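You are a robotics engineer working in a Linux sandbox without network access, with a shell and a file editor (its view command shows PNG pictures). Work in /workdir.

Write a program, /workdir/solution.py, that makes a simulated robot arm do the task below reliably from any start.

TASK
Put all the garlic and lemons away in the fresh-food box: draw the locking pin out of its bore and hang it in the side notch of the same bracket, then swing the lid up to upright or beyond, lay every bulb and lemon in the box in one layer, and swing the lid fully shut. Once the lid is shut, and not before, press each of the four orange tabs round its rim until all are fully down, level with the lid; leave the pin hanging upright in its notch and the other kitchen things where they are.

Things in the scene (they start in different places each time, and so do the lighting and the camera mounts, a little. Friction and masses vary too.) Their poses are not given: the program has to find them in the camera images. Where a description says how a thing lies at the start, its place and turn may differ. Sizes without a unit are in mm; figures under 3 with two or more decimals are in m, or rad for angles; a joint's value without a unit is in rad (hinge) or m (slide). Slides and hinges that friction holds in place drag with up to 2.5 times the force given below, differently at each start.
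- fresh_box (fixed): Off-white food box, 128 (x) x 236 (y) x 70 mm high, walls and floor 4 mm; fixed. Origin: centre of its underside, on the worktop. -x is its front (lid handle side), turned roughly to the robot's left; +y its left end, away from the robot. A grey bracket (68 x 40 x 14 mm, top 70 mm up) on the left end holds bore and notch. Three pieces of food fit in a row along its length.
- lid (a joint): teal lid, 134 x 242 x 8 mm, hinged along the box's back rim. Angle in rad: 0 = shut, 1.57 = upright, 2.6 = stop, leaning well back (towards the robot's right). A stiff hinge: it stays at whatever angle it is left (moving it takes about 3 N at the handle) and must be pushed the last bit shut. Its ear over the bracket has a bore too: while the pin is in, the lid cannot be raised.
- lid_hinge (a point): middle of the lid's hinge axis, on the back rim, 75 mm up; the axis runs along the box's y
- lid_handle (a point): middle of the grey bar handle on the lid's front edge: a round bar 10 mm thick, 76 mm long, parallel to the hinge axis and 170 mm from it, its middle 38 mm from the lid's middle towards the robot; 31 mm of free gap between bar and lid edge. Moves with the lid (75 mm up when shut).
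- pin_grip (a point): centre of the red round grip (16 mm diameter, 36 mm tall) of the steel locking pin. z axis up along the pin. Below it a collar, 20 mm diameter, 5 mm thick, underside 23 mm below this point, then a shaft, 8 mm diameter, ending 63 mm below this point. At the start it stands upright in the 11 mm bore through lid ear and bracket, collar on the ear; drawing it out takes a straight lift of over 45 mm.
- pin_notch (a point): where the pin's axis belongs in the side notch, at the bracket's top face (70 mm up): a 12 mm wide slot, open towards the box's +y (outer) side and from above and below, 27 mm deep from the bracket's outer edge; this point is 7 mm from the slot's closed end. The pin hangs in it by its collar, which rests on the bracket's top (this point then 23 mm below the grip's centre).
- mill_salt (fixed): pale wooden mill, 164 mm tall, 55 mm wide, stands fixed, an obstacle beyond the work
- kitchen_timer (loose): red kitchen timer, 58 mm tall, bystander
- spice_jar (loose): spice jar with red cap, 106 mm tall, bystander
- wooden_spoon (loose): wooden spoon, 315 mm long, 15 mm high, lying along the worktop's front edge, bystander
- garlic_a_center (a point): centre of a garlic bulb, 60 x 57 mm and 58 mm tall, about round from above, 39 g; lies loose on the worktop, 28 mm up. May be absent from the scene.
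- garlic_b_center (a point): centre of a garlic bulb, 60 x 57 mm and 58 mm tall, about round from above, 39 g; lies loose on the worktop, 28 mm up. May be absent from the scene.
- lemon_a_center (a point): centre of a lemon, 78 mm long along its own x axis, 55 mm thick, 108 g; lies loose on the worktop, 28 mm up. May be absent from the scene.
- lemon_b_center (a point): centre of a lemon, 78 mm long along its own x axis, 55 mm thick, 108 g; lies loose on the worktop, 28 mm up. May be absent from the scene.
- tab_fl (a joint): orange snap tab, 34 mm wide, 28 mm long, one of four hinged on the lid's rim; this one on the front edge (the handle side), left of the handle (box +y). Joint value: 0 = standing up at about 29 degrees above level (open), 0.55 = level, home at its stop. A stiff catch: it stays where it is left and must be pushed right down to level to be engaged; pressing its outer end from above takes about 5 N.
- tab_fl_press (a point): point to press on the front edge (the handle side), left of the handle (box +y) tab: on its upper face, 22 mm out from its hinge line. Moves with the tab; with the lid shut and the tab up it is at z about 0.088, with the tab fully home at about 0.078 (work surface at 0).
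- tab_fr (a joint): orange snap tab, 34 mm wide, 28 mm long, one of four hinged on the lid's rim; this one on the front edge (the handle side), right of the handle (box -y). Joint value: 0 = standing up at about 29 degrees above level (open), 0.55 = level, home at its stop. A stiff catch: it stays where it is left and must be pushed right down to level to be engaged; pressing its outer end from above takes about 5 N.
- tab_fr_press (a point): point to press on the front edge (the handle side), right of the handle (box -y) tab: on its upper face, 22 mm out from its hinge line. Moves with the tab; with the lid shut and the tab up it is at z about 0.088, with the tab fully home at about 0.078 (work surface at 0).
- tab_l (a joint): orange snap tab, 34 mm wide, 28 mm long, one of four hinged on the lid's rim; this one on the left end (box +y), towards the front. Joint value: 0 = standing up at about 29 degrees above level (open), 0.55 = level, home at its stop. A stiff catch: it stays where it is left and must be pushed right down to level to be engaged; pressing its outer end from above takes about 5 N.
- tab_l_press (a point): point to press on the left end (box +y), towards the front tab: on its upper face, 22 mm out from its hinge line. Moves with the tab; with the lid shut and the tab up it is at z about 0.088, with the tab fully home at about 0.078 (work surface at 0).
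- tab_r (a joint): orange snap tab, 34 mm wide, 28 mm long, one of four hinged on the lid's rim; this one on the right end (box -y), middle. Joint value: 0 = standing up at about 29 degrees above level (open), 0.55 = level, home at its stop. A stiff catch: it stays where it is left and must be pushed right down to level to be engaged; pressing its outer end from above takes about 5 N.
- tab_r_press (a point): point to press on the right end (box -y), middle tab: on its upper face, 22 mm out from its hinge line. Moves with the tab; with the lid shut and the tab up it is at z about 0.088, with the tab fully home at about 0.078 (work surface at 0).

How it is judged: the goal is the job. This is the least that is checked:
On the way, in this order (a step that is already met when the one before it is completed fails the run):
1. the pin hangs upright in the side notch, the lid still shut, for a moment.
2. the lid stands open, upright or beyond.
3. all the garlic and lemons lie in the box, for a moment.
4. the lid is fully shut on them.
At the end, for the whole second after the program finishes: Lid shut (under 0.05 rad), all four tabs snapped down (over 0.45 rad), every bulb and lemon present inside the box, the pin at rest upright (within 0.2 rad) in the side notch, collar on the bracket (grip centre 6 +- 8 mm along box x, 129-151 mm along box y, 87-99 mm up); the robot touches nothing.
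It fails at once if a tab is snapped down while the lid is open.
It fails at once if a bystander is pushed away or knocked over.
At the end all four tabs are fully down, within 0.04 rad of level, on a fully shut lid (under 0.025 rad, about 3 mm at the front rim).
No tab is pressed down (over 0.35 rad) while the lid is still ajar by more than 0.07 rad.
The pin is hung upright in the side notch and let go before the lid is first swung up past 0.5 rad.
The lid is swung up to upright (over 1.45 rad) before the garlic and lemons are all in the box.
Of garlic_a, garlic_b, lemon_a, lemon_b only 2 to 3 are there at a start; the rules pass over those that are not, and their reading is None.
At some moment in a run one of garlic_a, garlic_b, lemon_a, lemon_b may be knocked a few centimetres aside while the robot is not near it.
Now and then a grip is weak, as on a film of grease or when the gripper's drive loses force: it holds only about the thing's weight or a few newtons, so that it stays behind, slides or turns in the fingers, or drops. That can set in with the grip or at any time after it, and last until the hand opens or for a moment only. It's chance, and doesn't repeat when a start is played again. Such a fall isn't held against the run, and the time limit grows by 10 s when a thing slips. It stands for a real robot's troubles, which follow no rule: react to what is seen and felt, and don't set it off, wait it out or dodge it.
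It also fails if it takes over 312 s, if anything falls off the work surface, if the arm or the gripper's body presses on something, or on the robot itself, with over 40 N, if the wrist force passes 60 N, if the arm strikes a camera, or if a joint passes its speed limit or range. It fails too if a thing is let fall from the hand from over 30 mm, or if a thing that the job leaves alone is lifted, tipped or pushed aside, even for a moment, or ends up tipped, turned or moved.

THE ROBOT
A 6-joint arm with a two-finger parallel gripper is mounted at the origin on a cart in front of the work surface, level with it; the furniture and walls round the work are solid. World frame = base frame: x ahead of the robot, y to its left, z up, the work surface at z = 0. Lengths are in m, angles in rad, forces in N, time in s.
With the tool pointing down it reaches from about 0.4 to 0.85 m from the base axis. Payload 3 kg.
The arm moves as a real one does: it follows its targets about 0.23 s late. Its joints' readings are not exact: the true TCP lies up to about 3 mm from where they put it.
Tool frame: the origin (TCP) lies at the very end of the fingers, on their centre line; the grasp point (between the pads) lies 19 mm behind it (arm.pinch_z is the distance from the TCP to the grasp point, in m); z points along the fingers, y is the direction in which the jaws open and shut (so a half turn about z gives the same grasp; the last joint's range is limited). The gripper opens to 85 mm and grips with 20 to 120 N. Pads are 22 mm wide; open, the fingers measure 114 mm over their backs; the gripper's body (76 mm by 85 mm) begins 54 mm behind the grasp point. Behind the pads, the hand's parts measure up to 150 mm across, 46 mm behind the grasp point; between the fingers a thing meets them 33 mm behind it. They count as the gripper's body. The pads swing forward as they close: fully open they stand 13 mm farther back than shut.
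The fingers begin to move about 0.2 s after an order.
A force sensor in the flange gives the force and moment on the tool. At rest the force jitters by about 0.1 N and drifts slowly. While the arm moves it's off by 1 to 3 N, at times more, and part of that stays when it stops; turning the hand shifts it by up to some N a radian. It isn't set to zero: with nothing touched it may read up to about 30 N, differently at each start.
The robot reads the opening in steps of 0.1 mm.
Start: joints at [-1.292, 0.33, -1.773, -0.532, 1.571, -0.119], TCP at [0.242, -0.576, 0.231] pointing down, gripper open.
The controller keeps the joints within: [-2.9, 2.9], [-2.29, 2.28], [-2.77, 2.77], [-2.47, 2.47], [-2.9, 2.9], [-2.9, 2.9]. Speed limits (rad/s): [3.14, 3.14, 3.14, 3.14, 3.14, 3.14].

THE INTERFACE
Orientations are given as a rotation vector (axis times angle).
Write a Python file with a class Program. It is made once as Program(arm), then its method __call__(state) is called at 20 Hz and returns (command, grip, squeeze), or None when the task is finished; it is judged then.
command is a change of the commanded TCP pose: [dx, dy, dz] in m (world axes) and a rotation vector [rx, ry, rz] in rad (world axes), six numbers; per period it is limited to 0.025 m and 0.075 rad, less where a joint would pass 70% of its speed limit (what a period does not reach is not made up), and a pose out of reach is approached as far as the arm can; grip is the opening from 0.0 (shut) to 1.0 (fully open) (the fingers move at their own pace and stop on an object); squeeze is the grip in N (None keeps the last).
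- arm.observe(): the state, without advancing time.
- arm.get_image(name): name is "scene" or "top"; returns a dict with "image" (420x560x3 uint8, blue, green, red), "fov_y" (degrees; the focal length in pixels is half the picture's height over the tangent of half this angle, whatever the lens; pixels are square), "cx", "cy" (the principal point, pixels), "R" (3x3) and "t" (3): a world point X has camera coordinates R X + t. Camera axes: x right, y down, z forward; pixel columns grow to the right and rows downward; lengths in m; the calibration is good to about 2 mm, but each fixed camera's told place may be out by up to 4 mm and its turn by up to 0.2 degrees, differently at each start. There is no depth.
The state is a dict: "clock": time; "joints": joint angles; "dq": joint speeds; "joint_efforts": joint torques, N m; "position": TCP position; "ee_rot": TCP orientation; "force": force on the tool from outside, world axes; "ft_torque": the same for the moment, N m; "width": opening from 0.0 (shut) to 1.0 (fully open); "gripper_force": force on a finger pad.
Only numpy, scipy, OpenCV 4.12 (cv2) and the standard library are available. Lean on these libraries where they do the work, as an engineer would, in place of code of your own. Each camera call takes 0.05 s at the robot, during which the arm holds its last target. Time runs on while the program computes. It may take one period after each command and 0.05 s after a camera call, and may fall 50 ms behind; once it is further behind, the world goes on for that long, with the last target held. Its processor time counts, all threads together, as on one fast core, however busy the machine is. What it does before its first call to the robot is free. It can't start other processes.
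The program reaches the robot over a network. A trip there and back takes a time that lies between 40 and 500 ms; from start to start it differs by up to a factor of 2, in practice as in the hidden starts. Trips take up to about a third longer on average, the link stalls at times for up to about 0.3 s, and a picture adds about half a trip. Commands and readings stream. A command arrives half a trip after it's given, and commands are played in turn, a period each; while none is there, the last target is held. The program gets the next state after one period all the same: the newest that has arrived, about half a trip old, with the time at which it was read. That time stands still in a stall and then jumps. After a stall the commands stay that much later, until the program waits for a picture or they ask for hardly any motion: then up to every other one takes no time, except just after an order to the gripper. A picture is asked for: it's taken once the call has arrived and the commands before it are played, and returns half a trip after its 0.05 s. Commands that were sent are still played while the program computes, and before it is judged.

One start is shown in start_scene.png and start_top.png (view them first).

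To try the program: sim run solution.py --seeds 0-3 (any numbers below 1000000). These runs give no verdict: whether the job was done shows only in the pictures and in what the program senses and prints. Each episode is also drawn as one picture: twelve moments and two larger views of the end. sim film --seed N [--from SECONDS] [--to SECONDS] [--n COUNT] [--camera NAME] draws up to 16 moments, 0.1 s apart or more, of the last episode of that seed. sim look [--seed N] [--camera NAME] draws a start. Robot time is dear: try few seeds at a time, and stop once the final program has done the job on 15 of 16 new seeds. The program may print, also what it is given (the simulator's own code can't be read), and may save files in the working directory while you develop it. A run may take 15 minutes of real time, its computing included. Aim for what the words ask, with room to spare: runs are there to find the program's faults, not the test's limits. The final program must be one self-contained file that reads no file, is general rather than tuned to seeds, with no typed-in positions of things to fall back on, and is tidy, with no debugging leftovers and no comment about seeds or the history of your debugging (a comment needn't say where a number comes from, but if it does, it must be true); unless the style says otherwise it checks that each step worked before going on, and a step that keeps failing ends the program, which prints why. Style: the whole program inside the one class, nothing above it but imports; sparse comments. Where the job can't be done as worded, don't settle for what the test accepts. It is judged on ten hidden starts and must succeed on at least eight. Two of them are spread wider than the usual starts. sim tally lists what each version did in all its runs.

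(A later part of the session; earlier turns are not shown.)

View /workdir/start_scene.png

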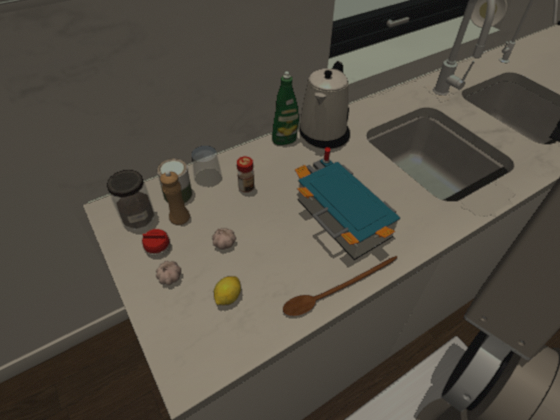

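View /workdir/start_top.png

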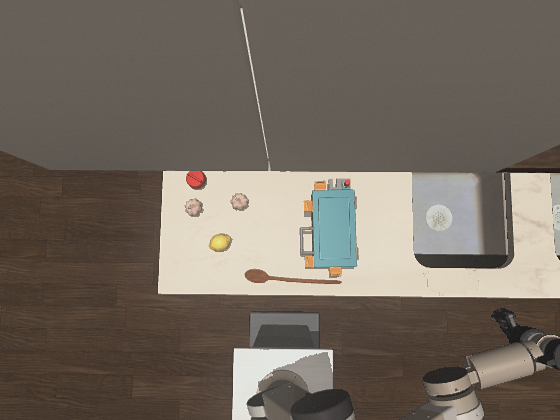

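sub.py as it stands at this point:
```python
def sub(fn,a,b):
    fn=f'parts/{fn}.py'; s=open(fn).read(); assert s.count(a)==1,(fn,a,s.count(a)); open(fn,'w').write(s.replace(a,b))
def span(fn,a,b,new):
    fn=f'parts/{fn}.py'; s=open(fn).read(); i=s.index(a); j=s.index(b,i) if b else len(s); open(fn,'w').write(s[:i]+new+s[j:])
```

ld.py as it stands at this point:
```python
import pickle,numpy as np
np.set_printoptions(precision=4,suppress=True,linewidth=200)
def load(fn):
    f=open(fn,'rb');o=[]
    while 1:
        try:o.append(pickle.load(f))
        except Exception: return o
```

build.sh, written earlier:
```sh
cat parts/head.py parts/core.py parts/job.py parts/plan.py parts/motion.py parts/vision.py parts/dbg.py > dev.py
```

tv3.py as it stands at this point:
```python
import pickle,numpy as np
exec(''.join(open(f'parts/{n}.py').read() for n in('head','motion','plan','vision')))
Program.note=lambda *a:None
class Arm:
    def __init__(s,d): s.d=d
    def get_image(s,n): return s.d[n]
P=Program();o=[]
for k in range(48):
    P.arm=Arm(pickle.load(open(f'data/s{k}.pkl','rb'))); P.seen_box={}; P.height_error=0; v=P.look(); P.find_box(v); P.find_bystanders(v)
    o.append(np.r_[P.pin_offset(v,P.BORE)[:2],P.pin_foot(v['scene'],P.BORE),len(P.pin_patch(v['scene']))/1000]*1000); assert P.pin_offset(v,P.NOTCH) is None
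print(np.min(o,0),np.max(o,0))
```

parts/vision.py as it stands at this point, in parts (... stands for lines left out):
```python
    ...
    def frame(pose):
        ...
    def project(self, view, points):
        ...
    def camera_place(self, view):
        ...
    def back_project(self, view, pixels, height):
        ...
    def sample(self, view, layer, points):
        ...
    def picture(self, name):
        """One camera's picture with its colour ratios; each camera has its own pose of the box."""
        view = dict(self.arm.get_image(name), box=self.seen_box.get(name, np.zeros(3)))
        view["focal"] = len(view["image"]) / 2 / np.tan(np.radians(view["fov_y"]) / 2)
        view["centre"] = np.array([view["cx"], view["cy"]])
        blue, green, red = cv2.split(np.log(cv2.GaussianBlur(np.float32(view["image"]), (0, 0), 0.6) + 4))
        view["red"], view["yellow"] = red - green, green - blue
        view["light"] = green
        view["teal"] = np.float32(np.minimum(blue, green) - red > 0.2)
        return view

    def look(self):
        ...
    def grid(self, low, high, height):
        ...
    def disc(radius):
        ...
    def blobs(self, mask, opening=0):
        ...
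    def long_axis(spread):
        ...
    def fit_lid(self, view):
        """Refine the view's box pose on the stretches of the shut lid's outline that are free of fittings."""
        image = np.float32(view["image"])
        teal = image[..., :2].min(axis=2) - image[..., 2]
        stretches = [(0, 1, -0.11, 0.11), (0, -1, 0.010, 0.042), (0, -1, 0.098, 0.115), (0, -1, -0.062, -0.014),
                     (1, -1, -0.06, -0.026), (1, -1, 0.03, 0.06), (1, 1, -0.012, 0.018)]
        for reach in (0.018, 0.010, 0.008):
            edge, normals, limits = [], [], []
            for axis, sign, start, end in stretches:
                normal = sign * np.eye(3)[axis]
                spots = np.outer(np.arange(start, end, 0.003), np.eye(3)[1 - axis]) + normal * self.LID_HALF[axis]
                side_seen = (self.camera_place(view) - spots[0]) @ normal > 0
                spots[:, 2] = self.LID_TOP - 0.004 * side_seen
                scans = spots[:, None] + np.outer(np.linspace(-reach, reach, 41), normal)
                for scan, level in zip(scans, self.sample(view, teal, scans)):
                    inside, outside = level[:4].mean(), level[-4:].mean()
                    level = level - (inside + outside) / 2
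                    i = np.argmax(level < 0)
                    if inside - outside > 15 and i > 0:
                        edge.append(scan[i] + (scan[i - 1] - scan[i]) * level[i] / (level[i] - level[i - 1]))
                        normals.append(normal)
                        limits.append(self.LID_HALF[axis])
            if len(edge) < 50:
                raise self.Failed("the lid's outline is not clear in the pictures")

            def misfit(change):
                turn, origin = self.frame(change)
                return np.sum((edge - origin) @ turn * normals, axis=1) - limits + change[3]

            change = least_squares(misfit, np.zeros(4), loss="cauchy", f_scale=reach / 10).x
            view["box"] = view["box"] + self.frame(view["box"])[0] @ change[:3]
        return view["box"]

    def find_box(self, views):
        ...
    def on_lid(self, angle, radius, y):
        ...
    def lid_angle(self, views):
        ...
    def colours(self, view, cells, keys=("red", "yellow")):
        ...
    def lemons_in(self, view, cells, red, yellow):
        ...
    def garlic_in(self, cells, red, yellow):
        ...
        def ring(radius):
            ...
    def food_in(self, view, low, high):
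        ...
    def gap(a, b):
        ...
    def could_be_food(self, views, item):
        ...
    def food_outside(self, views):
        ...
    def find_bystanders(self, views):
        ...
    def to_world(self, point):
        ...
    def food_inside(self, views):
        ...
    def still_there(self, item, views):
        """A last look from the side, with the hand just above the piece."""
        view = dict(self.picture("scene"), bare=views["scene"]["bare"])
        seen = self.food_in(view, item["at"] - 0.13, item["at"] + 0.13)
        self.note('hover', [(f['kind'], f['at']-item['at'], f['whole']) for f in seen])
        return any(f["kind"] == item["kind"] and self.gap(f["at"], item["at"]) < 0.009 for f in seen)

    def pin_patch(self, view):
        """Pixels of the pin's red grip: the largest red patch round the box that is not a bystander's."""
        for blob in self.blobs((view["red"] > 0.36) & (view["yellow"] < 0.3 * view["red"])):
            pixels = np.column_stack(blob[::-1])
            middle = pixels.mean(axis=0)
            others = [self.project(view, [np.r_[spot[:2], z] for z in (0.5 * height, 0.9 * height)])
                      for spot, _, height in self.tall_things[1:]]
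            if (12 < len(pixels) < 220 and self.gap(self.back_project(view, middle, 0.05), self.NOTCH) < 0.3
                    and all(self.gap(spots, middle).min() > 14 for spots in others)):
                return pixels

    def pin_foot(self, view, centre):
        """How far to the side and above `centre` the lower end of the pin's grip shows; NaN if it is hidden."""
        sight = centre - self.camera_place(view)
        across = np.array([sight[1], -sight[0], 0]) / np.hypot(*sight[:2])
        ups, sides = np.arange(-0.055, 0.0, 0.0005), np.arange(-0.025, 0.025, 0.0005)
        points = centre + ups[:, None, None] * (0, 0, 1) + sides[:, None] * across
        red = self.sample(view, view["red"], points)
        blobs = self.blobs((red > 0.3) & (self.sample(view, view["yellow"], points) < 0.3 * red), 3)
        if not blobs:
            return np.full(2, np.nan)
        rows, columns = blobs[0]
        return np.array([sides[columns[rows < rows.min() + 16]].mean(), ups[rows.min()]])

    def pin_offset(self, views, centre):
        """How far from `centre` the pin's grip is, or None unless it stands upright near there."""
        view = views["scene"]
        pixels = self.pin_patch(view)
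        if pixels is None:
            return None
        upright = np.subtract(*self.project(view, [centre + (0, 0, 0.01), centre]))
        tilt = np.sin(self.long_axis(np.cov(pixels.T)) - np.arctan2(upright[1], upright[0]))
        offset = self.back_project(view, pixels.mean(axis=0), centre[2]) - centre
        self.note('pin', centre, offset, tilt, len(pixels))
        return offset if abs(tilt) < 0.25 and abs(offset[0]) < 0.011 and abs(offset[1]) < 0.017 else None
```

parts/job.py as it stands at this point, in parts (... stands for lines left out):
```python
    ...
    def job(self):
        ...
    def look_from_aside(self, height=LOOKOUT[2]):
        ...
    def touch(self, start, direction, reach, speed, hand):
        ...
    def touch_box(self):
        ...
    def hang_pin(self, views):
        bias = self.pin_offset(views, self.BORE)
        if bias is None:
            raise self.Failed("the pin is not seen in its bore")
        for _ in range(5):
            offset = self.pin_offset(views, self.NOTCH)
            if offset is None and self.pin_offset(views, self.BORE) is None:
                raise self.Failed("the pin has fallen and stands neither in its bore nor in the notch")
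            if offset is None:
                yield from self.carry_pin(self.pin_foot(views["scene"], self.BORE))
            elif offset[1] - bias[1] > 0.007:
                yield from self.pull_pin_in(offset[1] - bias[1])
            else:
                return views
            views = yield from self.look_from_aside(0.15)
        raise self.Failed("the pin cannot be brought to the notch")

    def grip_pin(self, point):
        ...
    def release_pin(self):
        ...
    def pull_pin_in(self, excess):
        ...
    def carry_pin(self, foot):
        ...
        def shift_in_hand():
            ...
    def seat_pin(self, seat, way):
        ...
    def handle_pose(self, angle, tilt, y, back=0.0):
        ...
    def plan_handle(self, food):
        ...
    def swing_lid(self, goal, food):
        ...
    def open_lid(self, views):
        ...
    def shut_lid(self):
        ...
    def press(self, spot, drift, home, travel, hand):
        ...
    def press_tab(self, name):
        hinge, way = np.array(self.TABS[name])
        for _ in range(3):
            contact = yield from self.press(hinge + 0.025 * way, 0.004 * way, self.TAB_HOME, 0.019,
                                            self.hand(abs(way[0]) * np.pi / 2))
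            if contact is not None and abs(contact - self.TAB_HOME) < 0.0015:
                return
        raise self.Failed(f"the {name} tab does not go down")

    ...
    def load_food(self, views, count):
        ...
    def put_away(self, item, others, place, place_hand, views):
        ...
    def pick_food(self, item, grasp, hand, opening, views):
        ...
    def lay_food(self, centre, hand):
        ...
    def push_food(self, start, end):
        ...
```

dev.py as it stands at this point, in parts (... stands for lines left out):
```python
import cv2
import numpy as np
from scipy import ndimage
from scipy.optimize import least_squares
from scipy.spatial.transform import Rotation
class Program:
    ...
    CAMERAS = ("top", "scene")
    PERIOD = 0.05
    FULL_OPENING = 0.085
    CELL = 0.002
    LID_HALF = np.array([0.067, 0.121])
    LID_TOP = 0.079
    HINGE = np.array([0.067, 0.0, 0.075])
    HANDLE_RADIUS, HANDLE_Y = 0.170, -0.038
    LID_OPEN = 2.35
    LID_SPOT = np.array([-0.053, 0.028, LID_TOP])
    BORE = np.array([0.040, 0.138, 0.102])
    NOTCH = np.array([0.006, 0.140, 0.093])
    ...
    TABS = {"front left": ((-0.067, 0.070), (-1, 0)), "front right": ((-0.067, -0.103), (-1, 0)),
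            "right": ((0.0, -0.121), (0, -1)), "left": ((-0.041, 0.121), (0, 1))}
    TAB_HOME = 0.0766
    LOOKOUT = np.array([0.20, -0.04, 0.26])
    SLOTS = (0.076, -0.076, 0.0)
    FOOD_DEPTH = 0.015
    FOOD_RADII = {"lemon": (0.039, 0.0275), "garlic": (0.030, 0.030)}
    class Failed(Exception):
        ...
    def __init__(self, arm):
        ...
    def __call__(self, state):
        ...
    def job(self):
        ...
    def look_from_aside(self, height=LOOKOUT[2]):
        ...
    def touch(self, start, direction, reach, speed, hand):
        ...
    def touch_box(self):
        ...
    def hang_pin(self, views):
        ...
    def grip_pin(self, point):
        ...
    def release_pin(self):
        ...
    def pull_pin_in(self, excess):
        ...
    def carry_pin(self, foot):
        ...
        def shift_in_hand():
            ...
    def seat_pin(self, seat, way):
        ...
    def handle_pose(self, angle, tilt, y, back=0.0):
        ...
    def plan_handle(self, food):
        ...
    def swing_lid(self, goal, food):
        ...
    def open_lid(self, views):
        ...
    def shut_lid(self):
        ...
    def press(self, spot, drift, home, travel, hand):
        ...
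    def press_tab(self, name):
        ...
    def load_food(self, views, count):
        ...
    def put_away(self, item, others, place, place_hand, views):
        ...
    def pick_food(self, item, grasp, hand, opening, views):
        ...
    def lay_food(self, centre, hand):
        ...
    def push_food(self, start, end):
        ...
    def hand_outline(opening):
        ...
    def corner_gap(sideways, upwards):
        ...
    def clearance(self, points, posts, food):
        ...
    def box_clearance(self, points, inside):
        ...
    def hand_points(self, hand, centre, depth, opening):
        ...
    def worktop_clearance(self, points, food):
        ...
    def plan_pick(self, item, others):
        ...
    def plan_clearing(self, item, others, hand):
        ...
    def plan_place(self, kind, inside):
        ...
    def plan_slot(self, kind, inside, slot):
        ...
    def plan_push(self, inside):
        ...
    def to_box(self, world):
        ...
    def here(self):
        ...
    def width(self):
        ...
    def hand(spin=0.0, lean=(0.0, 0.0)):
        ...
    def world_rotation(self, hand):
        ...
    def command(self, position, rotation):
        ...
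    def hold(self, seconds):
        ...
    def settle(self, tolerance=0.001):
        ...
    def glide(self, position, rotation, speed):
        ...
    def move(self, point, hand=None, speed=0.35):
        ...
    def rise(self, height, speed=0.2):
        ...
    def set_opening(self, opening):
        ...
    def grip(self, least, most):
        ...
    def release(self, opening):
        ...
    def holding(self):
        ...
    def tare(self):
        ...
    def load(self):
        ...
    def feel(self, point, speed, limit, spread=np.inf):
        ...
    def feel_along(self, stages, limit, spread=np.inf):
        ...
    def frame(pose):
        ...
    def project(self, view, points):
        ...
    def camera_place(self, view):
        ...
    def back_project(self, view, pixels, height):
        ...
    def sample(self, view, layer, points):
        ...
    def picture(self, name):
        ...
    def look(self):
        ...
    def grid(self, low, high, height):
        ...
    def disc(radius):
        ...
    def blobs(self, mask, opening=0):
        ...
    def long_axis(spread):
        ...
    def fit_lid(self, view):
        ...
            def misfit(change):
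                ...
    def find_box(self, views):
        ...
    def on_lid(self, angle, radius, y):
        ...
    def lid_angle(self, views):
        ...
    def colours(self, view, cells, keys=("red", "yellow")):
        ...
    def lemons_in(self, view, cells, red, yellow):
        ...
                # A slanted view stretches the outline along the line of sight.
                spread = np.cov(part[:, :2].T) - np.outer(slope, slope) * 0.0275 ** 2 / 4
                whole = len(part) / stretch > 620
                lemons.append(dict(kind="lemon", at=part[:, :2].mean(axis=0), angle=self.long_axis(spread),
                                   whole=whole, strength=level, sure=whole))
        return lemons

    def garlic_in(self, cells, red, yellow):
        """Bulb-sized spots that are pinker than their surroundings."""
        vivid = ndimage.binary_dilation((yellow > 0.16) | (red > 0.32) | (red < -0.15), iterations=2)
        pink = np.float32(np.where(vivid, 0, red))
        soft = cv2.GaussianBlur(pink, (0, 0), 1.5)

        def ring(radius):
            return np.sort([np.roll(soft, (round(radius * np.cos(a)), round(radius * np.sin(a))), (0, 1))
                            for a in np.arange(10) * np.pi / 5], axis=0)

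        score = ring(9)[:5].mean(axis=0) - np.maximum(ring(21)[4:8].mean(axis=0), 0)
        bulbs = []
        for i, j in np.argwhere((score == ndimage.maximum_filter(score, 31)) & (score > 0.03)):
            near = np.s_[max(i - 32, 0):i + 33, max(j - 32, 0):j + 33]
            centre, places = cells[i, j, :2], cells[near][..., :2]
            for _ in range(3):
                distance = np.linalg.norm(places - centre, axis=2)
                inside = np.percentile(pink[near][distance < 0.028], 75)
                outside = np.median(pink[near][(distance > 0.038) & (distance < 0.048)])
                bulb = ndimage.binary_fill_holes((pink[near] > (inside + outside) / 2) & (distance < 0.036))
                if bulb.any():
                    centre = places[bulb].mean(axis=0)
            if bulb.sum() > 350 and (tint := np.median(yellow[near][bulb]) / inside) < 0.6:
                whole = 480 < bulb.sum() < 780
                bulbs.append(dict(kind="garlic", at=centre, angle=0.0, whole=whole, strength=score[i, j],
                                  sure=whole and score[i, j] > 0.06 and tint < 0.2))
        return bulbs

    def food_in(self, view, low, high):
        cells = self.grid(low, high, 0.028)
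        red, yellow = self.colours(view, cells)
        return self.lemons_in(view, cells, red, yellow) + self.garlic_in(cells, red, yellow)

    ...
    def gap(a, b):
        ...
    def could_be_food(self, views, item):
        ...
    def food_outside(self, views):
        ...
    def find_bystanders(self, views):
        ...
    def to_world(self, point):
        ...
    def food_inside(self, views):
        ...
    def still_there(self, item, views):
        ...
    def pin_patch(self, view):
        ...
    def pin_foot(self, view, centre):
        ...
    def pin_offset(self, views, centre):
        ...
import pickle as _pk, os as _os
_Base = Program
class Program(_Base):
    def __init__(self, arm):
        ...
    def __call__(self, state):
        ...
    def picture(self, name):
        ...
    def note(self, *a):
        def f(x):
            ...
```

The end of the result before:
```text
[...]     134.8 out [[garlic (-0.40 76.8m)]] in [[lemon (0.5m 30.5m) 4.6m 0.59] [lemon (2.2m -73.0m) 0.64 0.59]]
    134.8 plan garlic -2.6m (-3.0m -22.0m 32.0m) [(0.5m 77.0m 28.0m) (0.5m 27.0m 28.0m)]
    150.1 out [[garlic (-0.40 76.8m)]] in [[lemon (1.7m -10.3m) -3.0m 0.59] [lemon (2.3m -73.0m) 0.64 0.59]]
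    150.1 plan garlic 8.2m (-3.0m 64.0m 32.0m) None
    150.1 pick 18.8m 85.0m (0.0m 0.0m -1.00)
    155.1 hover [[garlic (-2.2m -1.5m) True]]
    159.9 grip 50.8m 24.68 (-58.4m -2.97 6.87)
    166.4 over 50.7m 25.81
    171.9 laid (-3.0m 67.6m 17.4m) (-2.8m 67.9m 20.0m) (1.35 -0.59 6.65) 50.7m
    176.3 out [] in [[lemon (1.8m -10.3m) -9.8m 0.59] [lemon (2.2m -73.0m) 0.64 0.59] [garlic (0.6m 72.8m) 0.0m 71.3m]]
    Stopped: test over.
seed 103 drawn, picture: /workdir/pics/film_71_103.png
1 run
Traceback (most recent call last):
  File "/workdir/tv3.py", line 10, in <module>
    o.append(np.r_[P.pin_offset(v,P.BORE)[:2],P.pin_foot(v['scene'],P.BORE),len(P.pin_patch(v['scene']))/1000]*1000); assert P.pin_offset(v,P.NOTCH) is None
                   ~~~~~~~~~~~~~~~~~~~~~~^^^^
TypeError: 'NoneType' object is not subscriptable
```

```bash
cd /workdir; cat > tv3.py <<'E'
import pickle,numpy as np,cv2
exec(''.join(open(f'parts/{n}.py').read() for n in('head','motion','plan','vision')))
N=[]
Program.note=lambda s,*a:N.append(a)
class Arm:
    def __init__(s,d): s.d=d
    def get_image(s,n): return s.d[n]
P=Program();o=[];ims=[]
for k in range(48):
    P.arm=Arm(pickle.load(open(f'data/s{k}.pkl','rb'))); P.seen_box={}; P.height_error=0; v=P.look(); P.find_box(v); P.find_bystanders(v)
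    N.clear(); r=P.pin_offset(v,P.BORE); print(k,r is not None,N and ((N[0][2][:2]*1000).round(1),round(N[0][3],2),N[0][4]),(P.pin_foot(v['scene'],P.BORE)*1000).round(1))
    u=P.project(v['scene'],P.BORE); a=cv2.getRectSubPix(v['scene']['image'],(30,30),tuple(u)); b=cv2.getRectSubPix(v['scene']['red'],(30,30),tuple(u))
    ims.append(cv2.resize(np.hstack([cv2.convertScaleAbs(a,alpha=1.5),cv2.cvtColor(np.uint8(np.clip(b*200,0,255)),8)]),None,fx=4,fy=4,interpolation=0))
cv2.imwrite('z.png',np.vstack([np.hstack(ims[i:i+6]) for i in range(0,48,6)]))
E
python3 tv3.py
```

View /workdir/z.png

```text
0 True (array([4. , 0.9]), np.float64(0.06), 63) [  1.4 -22. ]
1 True (array([4.3, 5.1]), np.float64(0.0), 86) [  0.7 -24. ]
2 True (array([ 0.7, -0.9]), np.float64(0.04), 60) [  0.3 -25. ]
3 True (array([0.7, 0.3]), np.float64(0.05), 60) [  0.3 -23. ]
4 True (array([1.2, 1.5]), np.float64(0.02), 44) [  0.6 -23. ]
5 True (array([2.7, 3.7]), np.float64(-0.03), 64) [  0.3 -23.5]
6 True (array([4.1, 4.2]), np.float64(0.01), 78) [  1.1 -23. ]
7 True (array([1.6, 0.4]), np.float64(0.04), 53) [  1.1 -21. ]
8 True (array([2.7, 1.7]), np.float64(0.05), 49) [  0.6 -21. ]
9 True (array([4.1, 4.2]), np.float64(0.03), 70) [  0.7 -22.5]
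10 True (array([4.2, 2.2]), np.float64(0.07), 85) [  1.6 -23. ]
11 True (array([2.1, 1.2]), np.float64(-0.0), 66) [  1.1 -24. ]
12 True (array([4.1, 2.6]), np.float64(0.0), 67) [  1.  -22.5]
13 True (array([3. , 2.2]), np.float64(0.01), 62) [  0.6 -22. ]
14 True (array([5.5, 7.2]), np.float64(0.04), 83) [ -0.1 -21.5]
15 True (array([4.8, 4.6]), np.float64(0.18), 89) [  0.6 -22.5]
16 True (array([4.1, 5.3]), np.float64(-0.08), 87) [  1.1 -24. ]
17 True (array([1.6, 0.1]), np.float64(0.01), 50) [  0.8 -22.5]
18 True (array([3.6, 4. ]), np.float64(0.04), 65) [ -0.1 -22.5]
19 True (array([3.8, 3.2]), np.float64(0.02), 65) [  1.3 -22.5]
20 True (array([1.8, 1.9]), np.float64(0.03), 54) [ -0.3 -23. ]
21 False (array([  1.3, -20.7]), np.float64(0.04), 63) [ 13.4 -36.5]
22 True (array([5.9, 4.3]), np.float64(0.01), 46) [  0.6 -20. ]
23 True (array([ 0.4, -0.1]), np.float64(-0.0), 59) [  0.  -23.5]
24 True (array([2.1, 0.3]), np.float64(0.0), 50) [  1.6 -23. ]
25 True (array([3.7, 4. ]), np.float64(-0.04), 94) [  1.6 -24.5]
26 True (array([ 1.5, -0.3]), np.float64(-0.0), 60) [  1.4 -23.5]
27 True (array([2.3, 1.1]), np.float64(0.04), 67) [  0.9 -24. ]
28 True (array([4.8, 6.2]), np.float64(-0.05), 77) [  0.7 -23. ]
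29 True (array([4.8, 2.6]), np.float64(-0.03), 69) [  1.4 -23.5]
30 True (array([2.5, 1.7]), np.float64(-0.0), 74) [  0.4 -23.5]
31 True (array([2.8, 3. ]), np.float64(0.06), 49) [  0.7 -21.5]
32 True (array([2.5, 1.2]), np.float64(0.04), 55) [  0.4 -22. ]
33 True (array([2.9, 1.9]), np.float64(-0.04), 54) [  1. -22.]
34 True (array([2.2, 1.9]), np.float64(-0.01), 42) [  0.5 -22. ]
35 True (array([6.8, 5.4]), np.float64(0.12), 86) [  0.4 -20.5]
36 True (array([2.9, 1.5]), np.float64(0.05), 52) [  1.2 -22.5]
37 True (array([3.5, 2.5]), np.float64(-0.03), 58) [  0.8 -21.5]
38 True (array([7.3, 6.1]), np.float64(-0.01), 71) [  1.1 -22. ]
39 True (array([3.9, 2.4]), np.float64(0.03), 51) [  0.7 -19.5]
40 True (array([5. , 5.2]), np.float64(0.03), 38) [  0.4 -16.5]
41 True (array([3.2, 2.7]), np.float64(0.01), 62) [  0.7 -22.5]
42 True (array([5.6, 4.4]), np.float64(0.03), 81) [  1. -24.]
43 True (array([6.2, 4.1]), np.float64(0.02), 72) [  1.  -22.5]
44 True (array([4.9, 4.2]), np.float64(-0.0), 94) [  1.1 -23.5]
45 True (array([4. , 2.2]), np.float64(-0.07), 51) [  1.9 -23.5]
46 True (array([2.9, 1.5]), np.float64(0.03), 61) [  1.1 -22.5]
47 True (array([4.1, 3.7]), np.float64(0.0), 66) [  0.3 -21.5]
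```

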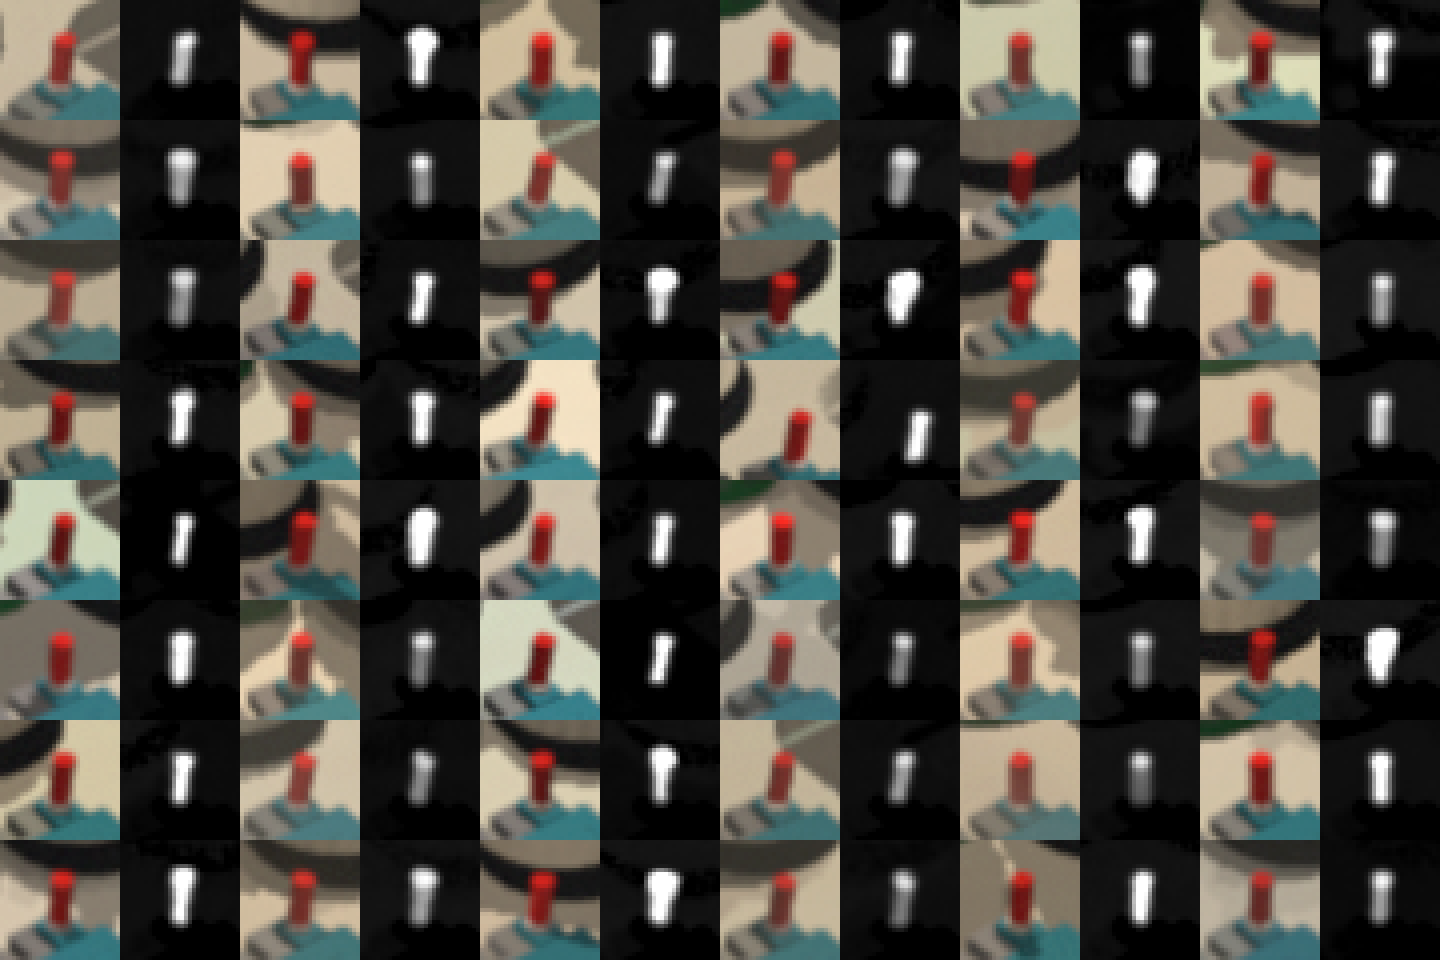

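```bash
cd /workdir; python3 - <<'E'
from sub import *
sub('vision','''        teal = image[..., :2].min(axis=2) - image[..., 2]
''','''        teal = image[..., :2].min(axis=2) - image[..., 2]
        share = teal / (image[..., 1] + 8)
''')
sub('vision','''        for reach in (0.018, 0.010, 0.008):''','''        # The colour ratio ignores shadows; the plain difference places the edge more exactly.
        for reach, layer in ((0.022, share), (0.011, share), (0.007, teal)):''')
sub('vision','''                for scan, level in zip(scans, self.sample(view, teal, scans)):
                    inside, outside = level[:4].mean(), level[-4:].mean()
                    level = level - (inside + outside) / 2
                    i = np.argmax(level < 0)
                    if inside - outside > 15 and i > 0:''','''                inner, outer = self.sample(view, share, scans[:, [0, -1]]).T
                scans = scans[inner - outer > 0.15]
                for scan, level in zip(scans, self.sample(view, layer, scans)):
                    level = level - (level[:4].mean() + level[-4:].mean()) / 2
                    if (i := np.argmax(level < 0)) > 0:''')
sub('vision','''        view["light"] = green
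''','''        view["light"] = green
        view["scarlet"] = np.where(view["yellow"] < 0.1 + 0.3 * view["red"], np.exp(red) - 1.15 * np.exp(green), 0)
''')
span('vision','    def pin_patch','    def pin_offset','''    def pin_foot(self, view, centre):
        """How far to the side and above `centre` the lower end of the pin's grip shows; NaN if it is hidden."""
        sides, ups = self.pin_outline(view, centre, -0.055, 0)
        return np.array([sides[ups < ups.min() + 0.008].mean(), ups.min()]) if len(ups) else np.full(2, np.nan)

    def pin_outline(self, view, centre, low, high):
        """The largest red patch in an upright plane through `centre` that faces the camera."""
        sight = centre - self.camera_place(view)
        across = np.array([sight[1], -sight[0], 0]) / np.hypot(*sight[:2])
        ups, sides = np.arange(low, high, 0.0005), np.arange(-0.02, 0.02, 0.0005)
        scarlet = self.sample(view, view["scarlet"], centre + ups[:, None, None] * (0, 0, 1) + sides[:, None] * across)
        if not (blobs := self.blobs(scarlet > 10, 3)):
            return sides[:0], ups[:0]
        rows, columns = self.blobs(scarlet > 0.5 * np.median(scarlet[blobs[0]]), 3)[0]
        return sides[columns], ups[rows]

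''')
span('vision','    def pin_offset',None,'''    def pin_offset(self, views, centre):
        """How far along the box from `centre` the pin hangs, or None unless it stands upright near there."""
        view = views["scene"]
        sides, ups = self.pin_outline(view, centre, -0.05, 0.05)
        if not len(ups) or not 0.038 < np.ptp(ups) < 0.066:
            return None
        sight = centre - self.camera_place(view)
        offset = -sides.mean() * np.hypot(*sight[:2]) / sight[0]
        tilt = np.polyfit(ups, sides, 1)[0]
        self.note('pin', centre, offset, ups.mean(), np.ptp(ups), tilt)
        return offset if abs(tilt) < 0.2 and abs(offset) < 0.017 and abs(ups.mean()) < 0.013 else None
''')
sub('job','''        bias = self.pin_offset(views, self.BORE)
        if bias is None:
            raise self.Failed("the pin is not seen in its bore")
''','''        tolerance = 0.007
''')
sub('job','''            elif offset[1] - bias[1] > 0.007:
                yield from self.pull_pin_in(offset[1] - bias[1])
''','''            elif offset > tolerance:
                yield from self.pull_pin_in(offset)
                tolerance = 0.011
''')
sub('job','the pin has fallen and stands neither in its bore nor in the notch','the pin stands neither in its bore nor in the notch')
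s=open('tv3.py').read()
s=s[:s.index("    N.clear()")]+'''    N.clear(); r=P.pin_offset(v,P.BORE); print(k,r is not None,P.pin_offset(v,P.NOTCH),N and np.round(np.array(N[0][2:])*1000,1),(P.pin_foot(v['scene'],P.BORE)*1000).round(1),((P.seen_box['top']-P.seen_box['scene'])*1000).round(1))
from ld import *
for k in range(4,20):
    I=load(f'logs/r{k}.img')
    for i,(n,t,v,b) in enumerate(I):
        if n=='top' and t>40:
            P.arm=Arm({'top':v,'scene':I[i+1][2]}); P.seen_box={'top':v['box'],'scene':I[i+1][2]['box']}; V=P.look(); N.clear(); r=P.pin_offset(V,P.NOTCH)
            print('run',k,round(t),r is not None,N and np.round(np.array(N[0][2:])*1000,1),P.pin_offset(V,P.BORE)); break
'''
open('tv3.py','w').write(s)
E
python3 tv3.py
```

```text
0 True None [-1.7  3.  46.  18.1] [  1.2 -21.5] [ 8.7 -1.1  0. ]
1 True None [-1.   3.8 49.  16.3] [  0.4 -23. ] [ 7.5 -6.4  0. ]
2 True None [-1.7  1.4 48.   9.3] [  0.9 -23.5] [-2.2  1.8  0. ]
3 True None [-0.6  3.3 46.5 10. ] [  0.4 -21.5] [-1.4 -3.8  0. ]
4 True None [-0.6  2.7 47.5  5.2] [  0.4 -23. ] [-3.7  0.3  0. ]
5 True None [-0.9  4.7 48.5  3.1] [  0.5 -22.5] [-4.4 -0.8  0. ]
6 True None [-1.1  5.  49.  -1.5] [  1. -22.] [-2.5 -1.7  0. ]
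7 True None [ -2.1   2.9  46.5 -14.6] [  1.3 -22. ] [ 6.3 -1.7  0. ]
8 True None [-1.   4.1 46.5 11.5] [  0.7 -20.5] [-5.  0.  0.]
9 True None [-1.4  4.1 48.   1.9] [  0.7 -22. ] [0.6 0.1 0. ]
10 True None [-1.7  4.5 47.5 14. ] [  1.6 -21.5] [ 8.2 -2.2  0. ]
11 True None [-1.   2.3 47.  11.9] [  0.7 -22.5] [-1.4 -1.3  0. ]
12 True None [-1.7  4.1 48.   1.3] [  1.2 -22. ] [-1.5  0.8  0. ]
13 True None [-1.4  3.6 46.   0.3] [  0.7 -21. ] [ 3.8 -0.1  0. ]
14 True None [-0.8  6.6 47.5 19.2] [  0.1 -20.5] [0.1 4.  0. ]
15 True None [-2.3  4.6 46.  38. ] [  0.9 -21. ] [4.1 1.8 0. ]
16 True None [ -0.7   4.1  49.5 -19.4] [  1.2 -23. ] [-5.6 -1.5  0. ]
17 True None [-2.5  2.2 47.  12.1] [  1.1 -23. ] [2.7 3.6 0. ]
18 True None [-1.7  3.8 48.5  5.9] [  0.5 -22.5] [5.  3.3 0. ]
19 True None [-2.5  3.9 48.  -1.4] [  1.3 -22. ] [-0.7 -7.8  0. ]
20 True None [-0.5  4.4 47.  16.8] [ -0.1 -21.5] [0.4 4.3 0. ]
21 True None [-1.3  3.  45.   2.3] [  0.4 -20.5] [ 0.7 -1.6  0. ]
22 True None [-1.7  3.8 47.   6.6] [  1.1 -22. ] [ 6.6 -5.1  0. ]
23 True None [ 0.1  1.6 46.5 18.1] [ -0.3 -23. ] [ 3.3 -2.5  0. ]
24 True None [-1.7  2.8 44.  -7.6] [  1.5 -21.5] [-1.  2.  0.]
25 True None [ -1.8   3.1  48.5 -20.6] [  1.6 -23. ] [ 5.7 -0.6  0. ]
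26 True None [-2.1  2.1 45.5  1.6] [  1.5 -22.5] [ 0.4 -6.5  0. ]
27 True None [-2.   3.1 47.5  4.2] [  1. -23.] [ 4.7 -7.3  0. ]
28 True None [ -1.1   4.9  49.5 -19. ] [  0.9 -22. ] [-5.3  6.1  0. ]
29 True None [-2.2  3.5 48.  -4.9] [  1.5 -23. ] [ 5.5 -1.3  0. ]
30 True None [-1.4  3.3 48.  11. ] [  0.6 -22. ] [-4.9 -4.   0. ]
31 True None [-1.3  3.9 49.  19. ] [  0.5 -23. ] [2.7 2.9 0. ]
32 True None [-1.1  3.  44.5 -1.6] [  0.7 -21. ] [2.7 6.4 0. ]
33 True None [ -1.3   3.3  45.5 -15.2] [  1.1 -21.5] [3.8 3.3 0. ]
34 True None [-1.2  2.6 48.   2.7] [  0.6 -23.5] [-4.8 -4.9  0. ]
35 True None [-0.7  5.6 47.  26.3] [  0.6 -20.5] [-0.6  6.5  0. ]
36 True None [ -1.5   3.7  45.5 -11.5] [  1.3 -21.5] [-1.8 -5.2  0. ]
37 True None [ -0.9   4.   47.  -10.4] [  0.9 -21. ] [3.1 0.5 0. ]
38 True None [-1.5  7.1 49.  18.8] [  0.9 -21.5] [3.3 5.9 0. ]
39 True None [-0.9  4.4 45.5  1.6] [  0.6 -20. ] [-2.2  1.6  0. ]
40 True None [-0.8  3.7 47.5 -2.3] [  0.6 -21. ] [-2.9  3.6  0. ]
41 True None [-1.1  3.6 47.   1.1] [  0.6 -21.5] [-7.4 -9.2  0. ]
42 True None [-1.   4.8 49.5  4.8] [  0.8 -22.5] [-0.8 -0.5  0. ]
43 True None [-1.8  4.8 48.5 -1.5] [  1.2 -22. ] [ 0.2 -2.1  0. ]
44 True None [-0.7  3.6 48.   2.1] [  0.8 -22.5] [ 5.9 -7.6  0. ]
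45 True None [ -2.3   3.4  49.5 -33.9] [  2.  -23.5] [ 7.3 -4.1  0. ]
46 True None [-1.3  3.7 48.   2.4] [  1.1 -22. ] [0.9 0.9 0. ]
47 True None [-0.7  4.9 47.  -4.5] [  0.4 -21. ] [1.3 3.2 0. ]
run 4 44 True [-0.8  3.4 47.  -5.4] None
run 5 44 True [ -0.    4.6  48.  -18.7] None
run 6 45 True [-2.7  2.2 48.5 -5.6] None
run 7 44 True [-0.8  3.6 45.5 -7.4] None
run 8 45 True [-0.5  2.4 47.  -5.4] None
run 9 47 True [ -0.8   5.4  48.  -17.4] None
run 10 54 True [-1.5  2.8 46.5  4.3] None
run 11 47 True [ -0.5   4.3  47.5 -11.1] None
run 12 50 True [ -1.    3.7  46.  -18.7] None
run 13 48 True [ -1.6   2.4  48.5 -10.6] None
run 14 48 True [ -0.1   4.2  47.  -17. ] None
run 15 48 True [ -1.    3.5  48.5 -17.4] None
run 16 48 True [-1.2  4.  46.  -5. ] None
run 17 66 False [] None
run 18 46 True [-0.2  3.3 47.5  1.7] None
run 19 47 True [  7.7   9.4  44.  -10. ] None
```

```bash
cd /workdir; python3 - <<'E'
from sub import *
sub('job','tolerance = 0.007','tolerance = 0.005'); sub('job','tolerance = 0.011','tolerance = 0.010')
sub('vision','abs(ups.mean()) < 0.013','abs(ups.mean()) < 0.016')
sub('job','abs(contact - self.TAB_HOME) < 0.0015','-0.0025 < contact - self.TAB_HOME < 0.0011')
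E
cat > tv4.py <<'E'
import pickle,numpy as np,cv2
from ld import *
exec(''.join(open(f'parts/{n}.py').read() for n in('head','motion','plan','vision')))
Program.note=lambda s,*a:0
class Arm:
    def __init__(s,d): s.d=d
    def get_image(s,n): return s.d[n]
P=Program();T=[];Fa=[]
def go(tag,v):
    C={n:[f for f in P.food_in(v[n],(-.84,-.32),(.14,.36)) if P.could_be_food(v,f) and f['kind']=='garlic'] for n in v}
    for n,m in (('top','scene'),('scene','top')):
        for f in C[n]:
            cells=P.grid(f['at']-.018,f['at']+.018,.028); red=np.median(P.sample(v[n],v[n]['red'],cells)); tex=P.sample(v[n],v[n]['light'],cells).std()
            tw=any(P.gap(f['at'],g['at'])<.016 and min(g['strength'],f['strength'])>.045 for g in C[m])
            (T if tw else Fa).append((n,tag,float(f['strength']),float(red),float(tex),bool(f['whole']),bool(f['sure'])))
    return len(P.food_outside(v))
cnt=[]
for k in range(48):
    P.arm=Arm(pickle.load(open(f'data/s{k}.pkl','rb'))); P.seen_box={}; P.height_error=0; v=P.look(); P.find_box(v); P.find_bystanders(v); cnt.append(go(k,v))
print(cnt)
for k in range(4,20):
    I=load(f'logs/r{k}.img'); P.seen_box={};cnt=[]
    for i,(n,t,v,b) in enumerate(I):
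        if n=='top':
            P.arm=Arm({'top':v,'scene':I[i+1][2]}); V=P.look()
            if i==0: P.find_box(V); P.find_bystanders(V)
            cnt.append(go((k,round(t)),V))
    print(k,cnt)
for n in('top','scene'):
    A=np.array([t[2:] for t in T if t[0]==n],float); print(n,len(A),A.min(0),A.max(0),A[:,-1].mean())
for f in sorted(Fa,key=lambda f:-f[2])[:25]: print(f[:2],np.round(f[2:5],3),f[5:])
E
python3 tv4.py
```

```text
[3, 3, 3, 3, 2, 2, 2, 3, 2, 3, 2, 2, 3, 3, 2, 3, 3, 3, 2, 2, 3, 2, 3, 3, 2, 2, 2, 2, 2, 2, 3, 2, 2, 2, 2, 3, 3, 3, 3, 2, 2, 3, 2, 3, 2, 2, 2, 2]
4 [3, 3, 3, 3, 2, 1, 0, 0]
5 [3, 3, 3, 3, 2, 1, 0, 0, 0]
6 [3, 3, 3, 3, 2, 1, 0, 0, 0]
7 [2, 2, 2, 2, 1, 0, 0, 0]
8 [2, 2, 2, 2, 1, 0, 0, 0]
9 [3, 3, 3, 2, 1, 1, 0, 0, 0]
10 [2, 2, 2, 2, 1, 0, 0, 0]
11 [3, 3, 3, 2, 1, 0, 0, 0]
12 [3, 3, 3, 2, 1, 0, 0, 0]
13 [3, 3, 3, 2, 1, 0, 0, 0]
14 [2, 2, 2, 1, 0, 0, 0]
15 [2, 2, 2, 1, 0, 0, 0]
16 [2, 2, 2, 1, 0, 0, 0]
17 [3, 3]
18 [3, 3, 3, 3, 3, 3, 3]
19 [3, 3, 3, 3, 2, 1, 1, 0]
top 157 [0.0701 0.1047 0.0686 1.     0.    ] [0.1639 0.194  0.2064 1.     1.    ] 0.6687898089171974
scene 157 [0.0642 0.1329 0.0808 1.     1.    ] [0.1703 0.2094 0.2269 1.     1.    ] 1.0
('top', 21) [0.157 0.29  0.049] (True, False)
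('top', (13, 115)) [0.142 0.264 0.023] (True, False)
('top', (13, 197)) [0.14  0.263 0.025] (True, False)
('top', (13, 141)) [0.139 0.264 0.024] (False, False)
('top', (10, 32)) [0.123 0.248 0.021] (True, False)
('top', (10, 54)) [0.121 0.245 0.02 ] (True, False)
('top', (13, 115)) [0.117 0.284 0.042] (False, False)
('top', (13, 65)) [0.115 0.282 0.042] (False, False)
('top', (13, 197)) [0.113 0.28  0.039] (False, False)
('top', (4, 80)) [0.111 0.277 0.052] (False, False)
('top', (13, 157)) [0.111 0.281 0.041] (False, False)
('top', (4, 60)) [0.11  0.275 0.053] (False, False)
('top', (4, 126)) [0.11  0.278 0.051] (False, False)
('top', (4, 44)) [0.109 0.288 0.03 ] (False, False)
('top', 21) [0.109 0.29  0.038] (False, False)
('top', (4, 103)) [0.108 0.278 0.054] (False, False)
('top', (10, 54)) [0.102 0.255 0.018] (False, False)
('top', (4, 60)) [0.102 0.29  0.027] (False, False)
('top', (13, 0)) [0.101 0.267 0.02 ] (True, False)
('top', (10, 140)) [0.101 0.257 0.019] (True, False)
('top', 21) [0.101 0.283 0.032] (True, False)
('top', (10, 70)) [0.101 0.249 0.03 ] (False, False)
('top', (10, 124)) [0.1   0.255 0.019] (True, False)
('top', (10, 32)) [0.1   0.256 0.019] (True, False)
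('top', (13, 115)) [0.1   0.266 0.018] (True, False)
```

```bash
cd /workdir; python3 - <<'E'
from sub import *
span('vision','    def garlic_in','        """Bulb','    def garlic_in(self, view, cells, red, yellow):\n')
span('vision','            if bulb.sum() > 350','        return bulbs','''            if bulb.sum() < 350 or (tint := np.median(yellow[near][bulb]) / inside) > 0.6:
                continue
            whole = 480 < bulb.sum() < 780
            # Unlike a shadow, a bulb is creased and redder than the worktop in any light.
            core = cells[near][distance < 0.02]
            creased = self.sample(view, view["light"], core).std() > 0.055
            reddish = 0.115 < np.median(self.sample(view, view["red"], core)) < 0.25
            bulbs.append(dict(kind="garlic", at=centre, angle=0.0, whole=whole, strength=score[i, j],
                              sure=whole and creased and reddish and score[i, j] > 0.055 and tint < 0.2))
''')
sub('vision','self.garlic_in(cells','self.garlic_in(view, cells')
E
sed -i 's/for f in sorted(Fa,key=lambda f:-f\[2\])\[:25\]/for f in sorted([f for f in Fa if f[0]=="scene" or f[-1]],key=lambda f:-f[2])[:10]/' tv4.py; python3 tv4.py | tail -29; sh build.sh; sim run dev.py --seeds 300-307 > o2.txt; grep -E "^seed|peaks|log |Done|Stopped|shift|seat|over|Error|Trace" o2.txt | grep -v drawn
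```

```text
[3, 3, 3, 3, 2, 2, 2, 3, 2, 3, 2, 2, 3, 3, 2, 3, 3, 3, 2, 2, 3, 2, 3, 3, 2, 2, 2, 2, 2, 2, 3, 2, 2, 2, 2, 3, 3, 3, 3, 2, 2, 3, 2, 3, 2, 2, 2, 2]
4 [3, 3, 3, 3, 2, 1, 0, 0]
5 [3, 3, 3, 3, 2, 1, 0, 0, 0]
6 [3, 3, 3, 3, 2, 1, 0, 0, 0]
7 [2, 2, 2, 2, 1, 0, 0, 0]
8 [2, 2, 2, 2, 1, 0, 0, 0]
9 [3, 3, 3, 2, 1, 1, 0, 0, 0]
10 [2, 2, 2, 2, 1, 0, 0, 0]
11 [3, 3, 3, 2, 1, 0, 0, 0]
12 [3, 3, 3, 2, 1, 0, 0, 0]
13 [3, 3, 3, 2, 1, 0, 0, 0]
14 [2, 2, 2, 1, 0, 0, 0]
15 [2, 2, 2, 1, 0, 0, 0]
16 [2, 2, 2, 1, 0, 0, 0]
17 [3, 3]
18 [3, 3, 3, 3, 3, 3, 3]
19 [3, 3, 3, 3, 2, 1, 1, 0]
top 157 [0.0701 0.1047 0.0686 1.     0.    ] [0.1639 0.194  0.2064 1.     1.    ] 0.6687898089171974
scene 157 [0.0642 0.1329 0.0808 1.     1.    ] [0.1703 0.2094 0.2269 1.     1.    ] 1.0
('scene', 9) [0.087 0.307 0.026] (False, False)
('scene', 40) [0.08  0.313 0.023] (True, False)
('scene', 0) [0.078 0.228 0.174] (True, False)
('scene', (8, 120)) [0.076 0.09  0.003] (False, False)
('scene', 40) [0.074 0.313 0.053] (True, False)
('scene', (8, 161)) [0.069 0.089 0.003] (False, False)
('scene', (8, 161)) [0.066 0.089 0.239] (False, False)
('scene', (8, 104)) [0.066 0.09  0.24 ] (False, False)
('scene', (8, 62)) [0.065 0.09  0.241] (False, False)
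('scene', (8, 83)) [0.065 0.09  0.239] (False, False)
seed 300: ran (1.71 s)
  peaks (forces smoothed over 0.04 s; joint_speed as a share of its limit): {'wrist_N': 0.02, 'joint_speed': 0.0}
    log 23
    Stopped: the lid's outline is not clear in the pictures.
seed 301: ran (168.78 s, 0.93 s of it while the program computed)
  peaks (forces smoothed over 0.04 s; joint_speed as a share of its limit): {'wrist_N': 28.11, 'joint_speed': 0.47}
    log 20
    31.1 shift (3.9m 0.0m) None 15.0m
    34.0 shift (3.2m -0.5m) None 15.0m
    42.4 seat (5.9m 140.2m 83.0m) 15.0m (-3.09 -4.09 6.68)
    67.0 hover [[lemon (0.4m 1.7m) True]]
    78.2 over 52.7m 26.40
    92.7 hover [[lemon (-0.0m 1.3m) True]]
    102.6 over 52.7m 26.40
    Done.
seed 302: ran (204.56 s, 1.59 s of it while the program computed)
  peaks (forces smoothed over 0.04 s; joint_speed as a share of its limit): {'wrist_N': 30.48, 'joint_speed': 0.49}
    log 22
    31.1 shift (2.7m 0.0m) None 15.0m
    33.8 shift (2.6m -0.5m) None 15.0m
    42.2 seat (5.9m 140.1m 82.8m) 15.0m (-2.57 -3.47 7.60)
    67.0 hover [[lemon (0.1m 0.6m) True] [garlic (-115.0m -83.8m) True] [garlic (-114.2m 3.0m) True] [garlic (-113.0m 102.3m) False] [garlic (-19.8m 104.3m) True] [garlic (40.5m -62.1m) False]]
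    72.9 over 0.0m 0.0m
    83.0 hover [[lemon (-0.1m 0.8m) True] [garlic (-116.1m -77.7m) True] [garlic (-115.3m 3.4m) True] [garlic (-113.9m 101.4m) False] [garlic (-24.0m 107.4m) True] [garlic (40.3m -61.2m) False] [garlic (108.3m 28.0m) True]]
    92.8 over 51.7m 27.36
    107.0 hover [[garlic (2.3m -6.6m) False] [garlic (19.1m -93.2m) False] [garlic (115.5m 99.8m) False]]
    115.8 over 54.7m 26.38
    129.1 hover [[garlic (2.7m -6.5m) False] [garlic (21.9m -104.4m) False] [garlic (114.7m 95.7m) True]]
    138.0 over 53.2m 26.00
    Done.
seed 303: ran (165.32 s, 1.0 s of it while the program computed)
  peaks (forces smoothed over 0.04 s; joint_speed as a share of its limit): {'wrist_N': 23.37, 'joint_speed': 0.48}
    log 21
    29.9 shift (2.4m 0.0m) None 15.0m
    32.7 shift (2.1m 0.0m) None 15.0m
    41.0 seat (5.9m 140.2m 83.0m) 15.0m (-2.32 -4.23 8.02)
    65.2 hover [[lemon (-2.1m -6.3m) False]]
    74.9 over 52.7m 26.38
    89.6 hover [[garlic (-1.7m -1.5m) True]]
    99.5 over 54.6m 26.50
    Done.
seed 304: ran (164.74 s, 1.29 s of it while the program computed)
  peaks (forces smoothed over 0.04 s; joint_speed as a share of its limit): {'wrist_N': 26.61, 'joint_speed': 0.48}
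    log 24
    30.9 shift (1.9m 0.0m) None 15.0m
    33.6 shift (1.1m -1.0m) None 15.0m
    41.9 seat (6.1m 140.2m 83.0m) 15.0m (-2.49 -4.13 8.16)
    65.8 hover [[lemon (-0.1m 0.4m) True] [lemon (-104.4m -63.7m) True]]
    74.2 over 51.9m 26.31
    88.2 hover [[lemon (0.2m -0.1m) True]]
    97.4 over 52.7m 26.40
    Done.
seed 305: ran (166.5 s, 1.04 s of it while the program computed)
  peaks (forces smoothed over 0.04 s; joint_speed as a share of its limit): {'wrist_N': 26.55, 'joint_speed': 0.49}
    log 25
    32.3 shift (1.4m -0.5m) None 15.0m
    35.1 shift (1.7m -1.0m) None 15.0m
    43.6 seat (6.0m 140.2m 83.0m) 15.0m (-1.17 -4.78 8.15)
    68.1 hover [[lemon (-0.2m -0.6m) True]]
    77.7 over 52.7m 26.38
    91.3 hover [[garlic (-1.7m -1.9m) True]]
    100.0 over 55.3m 26.54
    Done.
seed 306: ran (193.81 s, 1.27 s of it while the program computed)
  peaks (forces smoothed over 0.04 s; joint_speed as a share of its limit): {'wrist_N': 27.5, 'joint_speed': 0.47}
    log 26
    31.4 shift (3.7m -0.5m) None 15.0m
    34.5 shift (3.3m -2.0m) None 15.0m
    43.0 seat (6.0m 140.2m 83.0m) 15.0m (-2.69 -4.32 8.65)
    67.9 hover [[lemon (0.2m -0.2m) True] [garlic (-56.2m 77.8m) True] [garlic (62.8m -89.0m) True]]
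    77.5 over 52.7m 26.50
    91.8 hover [[garlic (-0.9m -1.2m) True]]
    101.1 over 54.8m 26.49
    115.9 hover [[garlic (-1.1m -1.3m) True]]
    126.3 over 54.8m 26.53
    Done.
seed 307: ran (170.8 s, 0.98 s of it while the program computed)
  peaks (forces smoothed over 0.04 s; joint_speed as a share of its limit): {'wrist_N': 23.97, 'joint_speed': 0.46}
    log 27
    32.6 shift (2.6m -0.5m) None 15.0m
    35.4 shift (3.2m -0.5m) None 15.0m
    43.7 seat (5.9m 140.2m 83.0m) 15.0m (-2.37 -2.91 7.22)
    68.3 hover [[lemon (2.1m -0.3m) True]]
    77.8 over 52.7m 26.39
    92.5 hover [[garlic (1.4m -2.2m) True]]
    104.3 over 54.8m 26.52
    Done.
```

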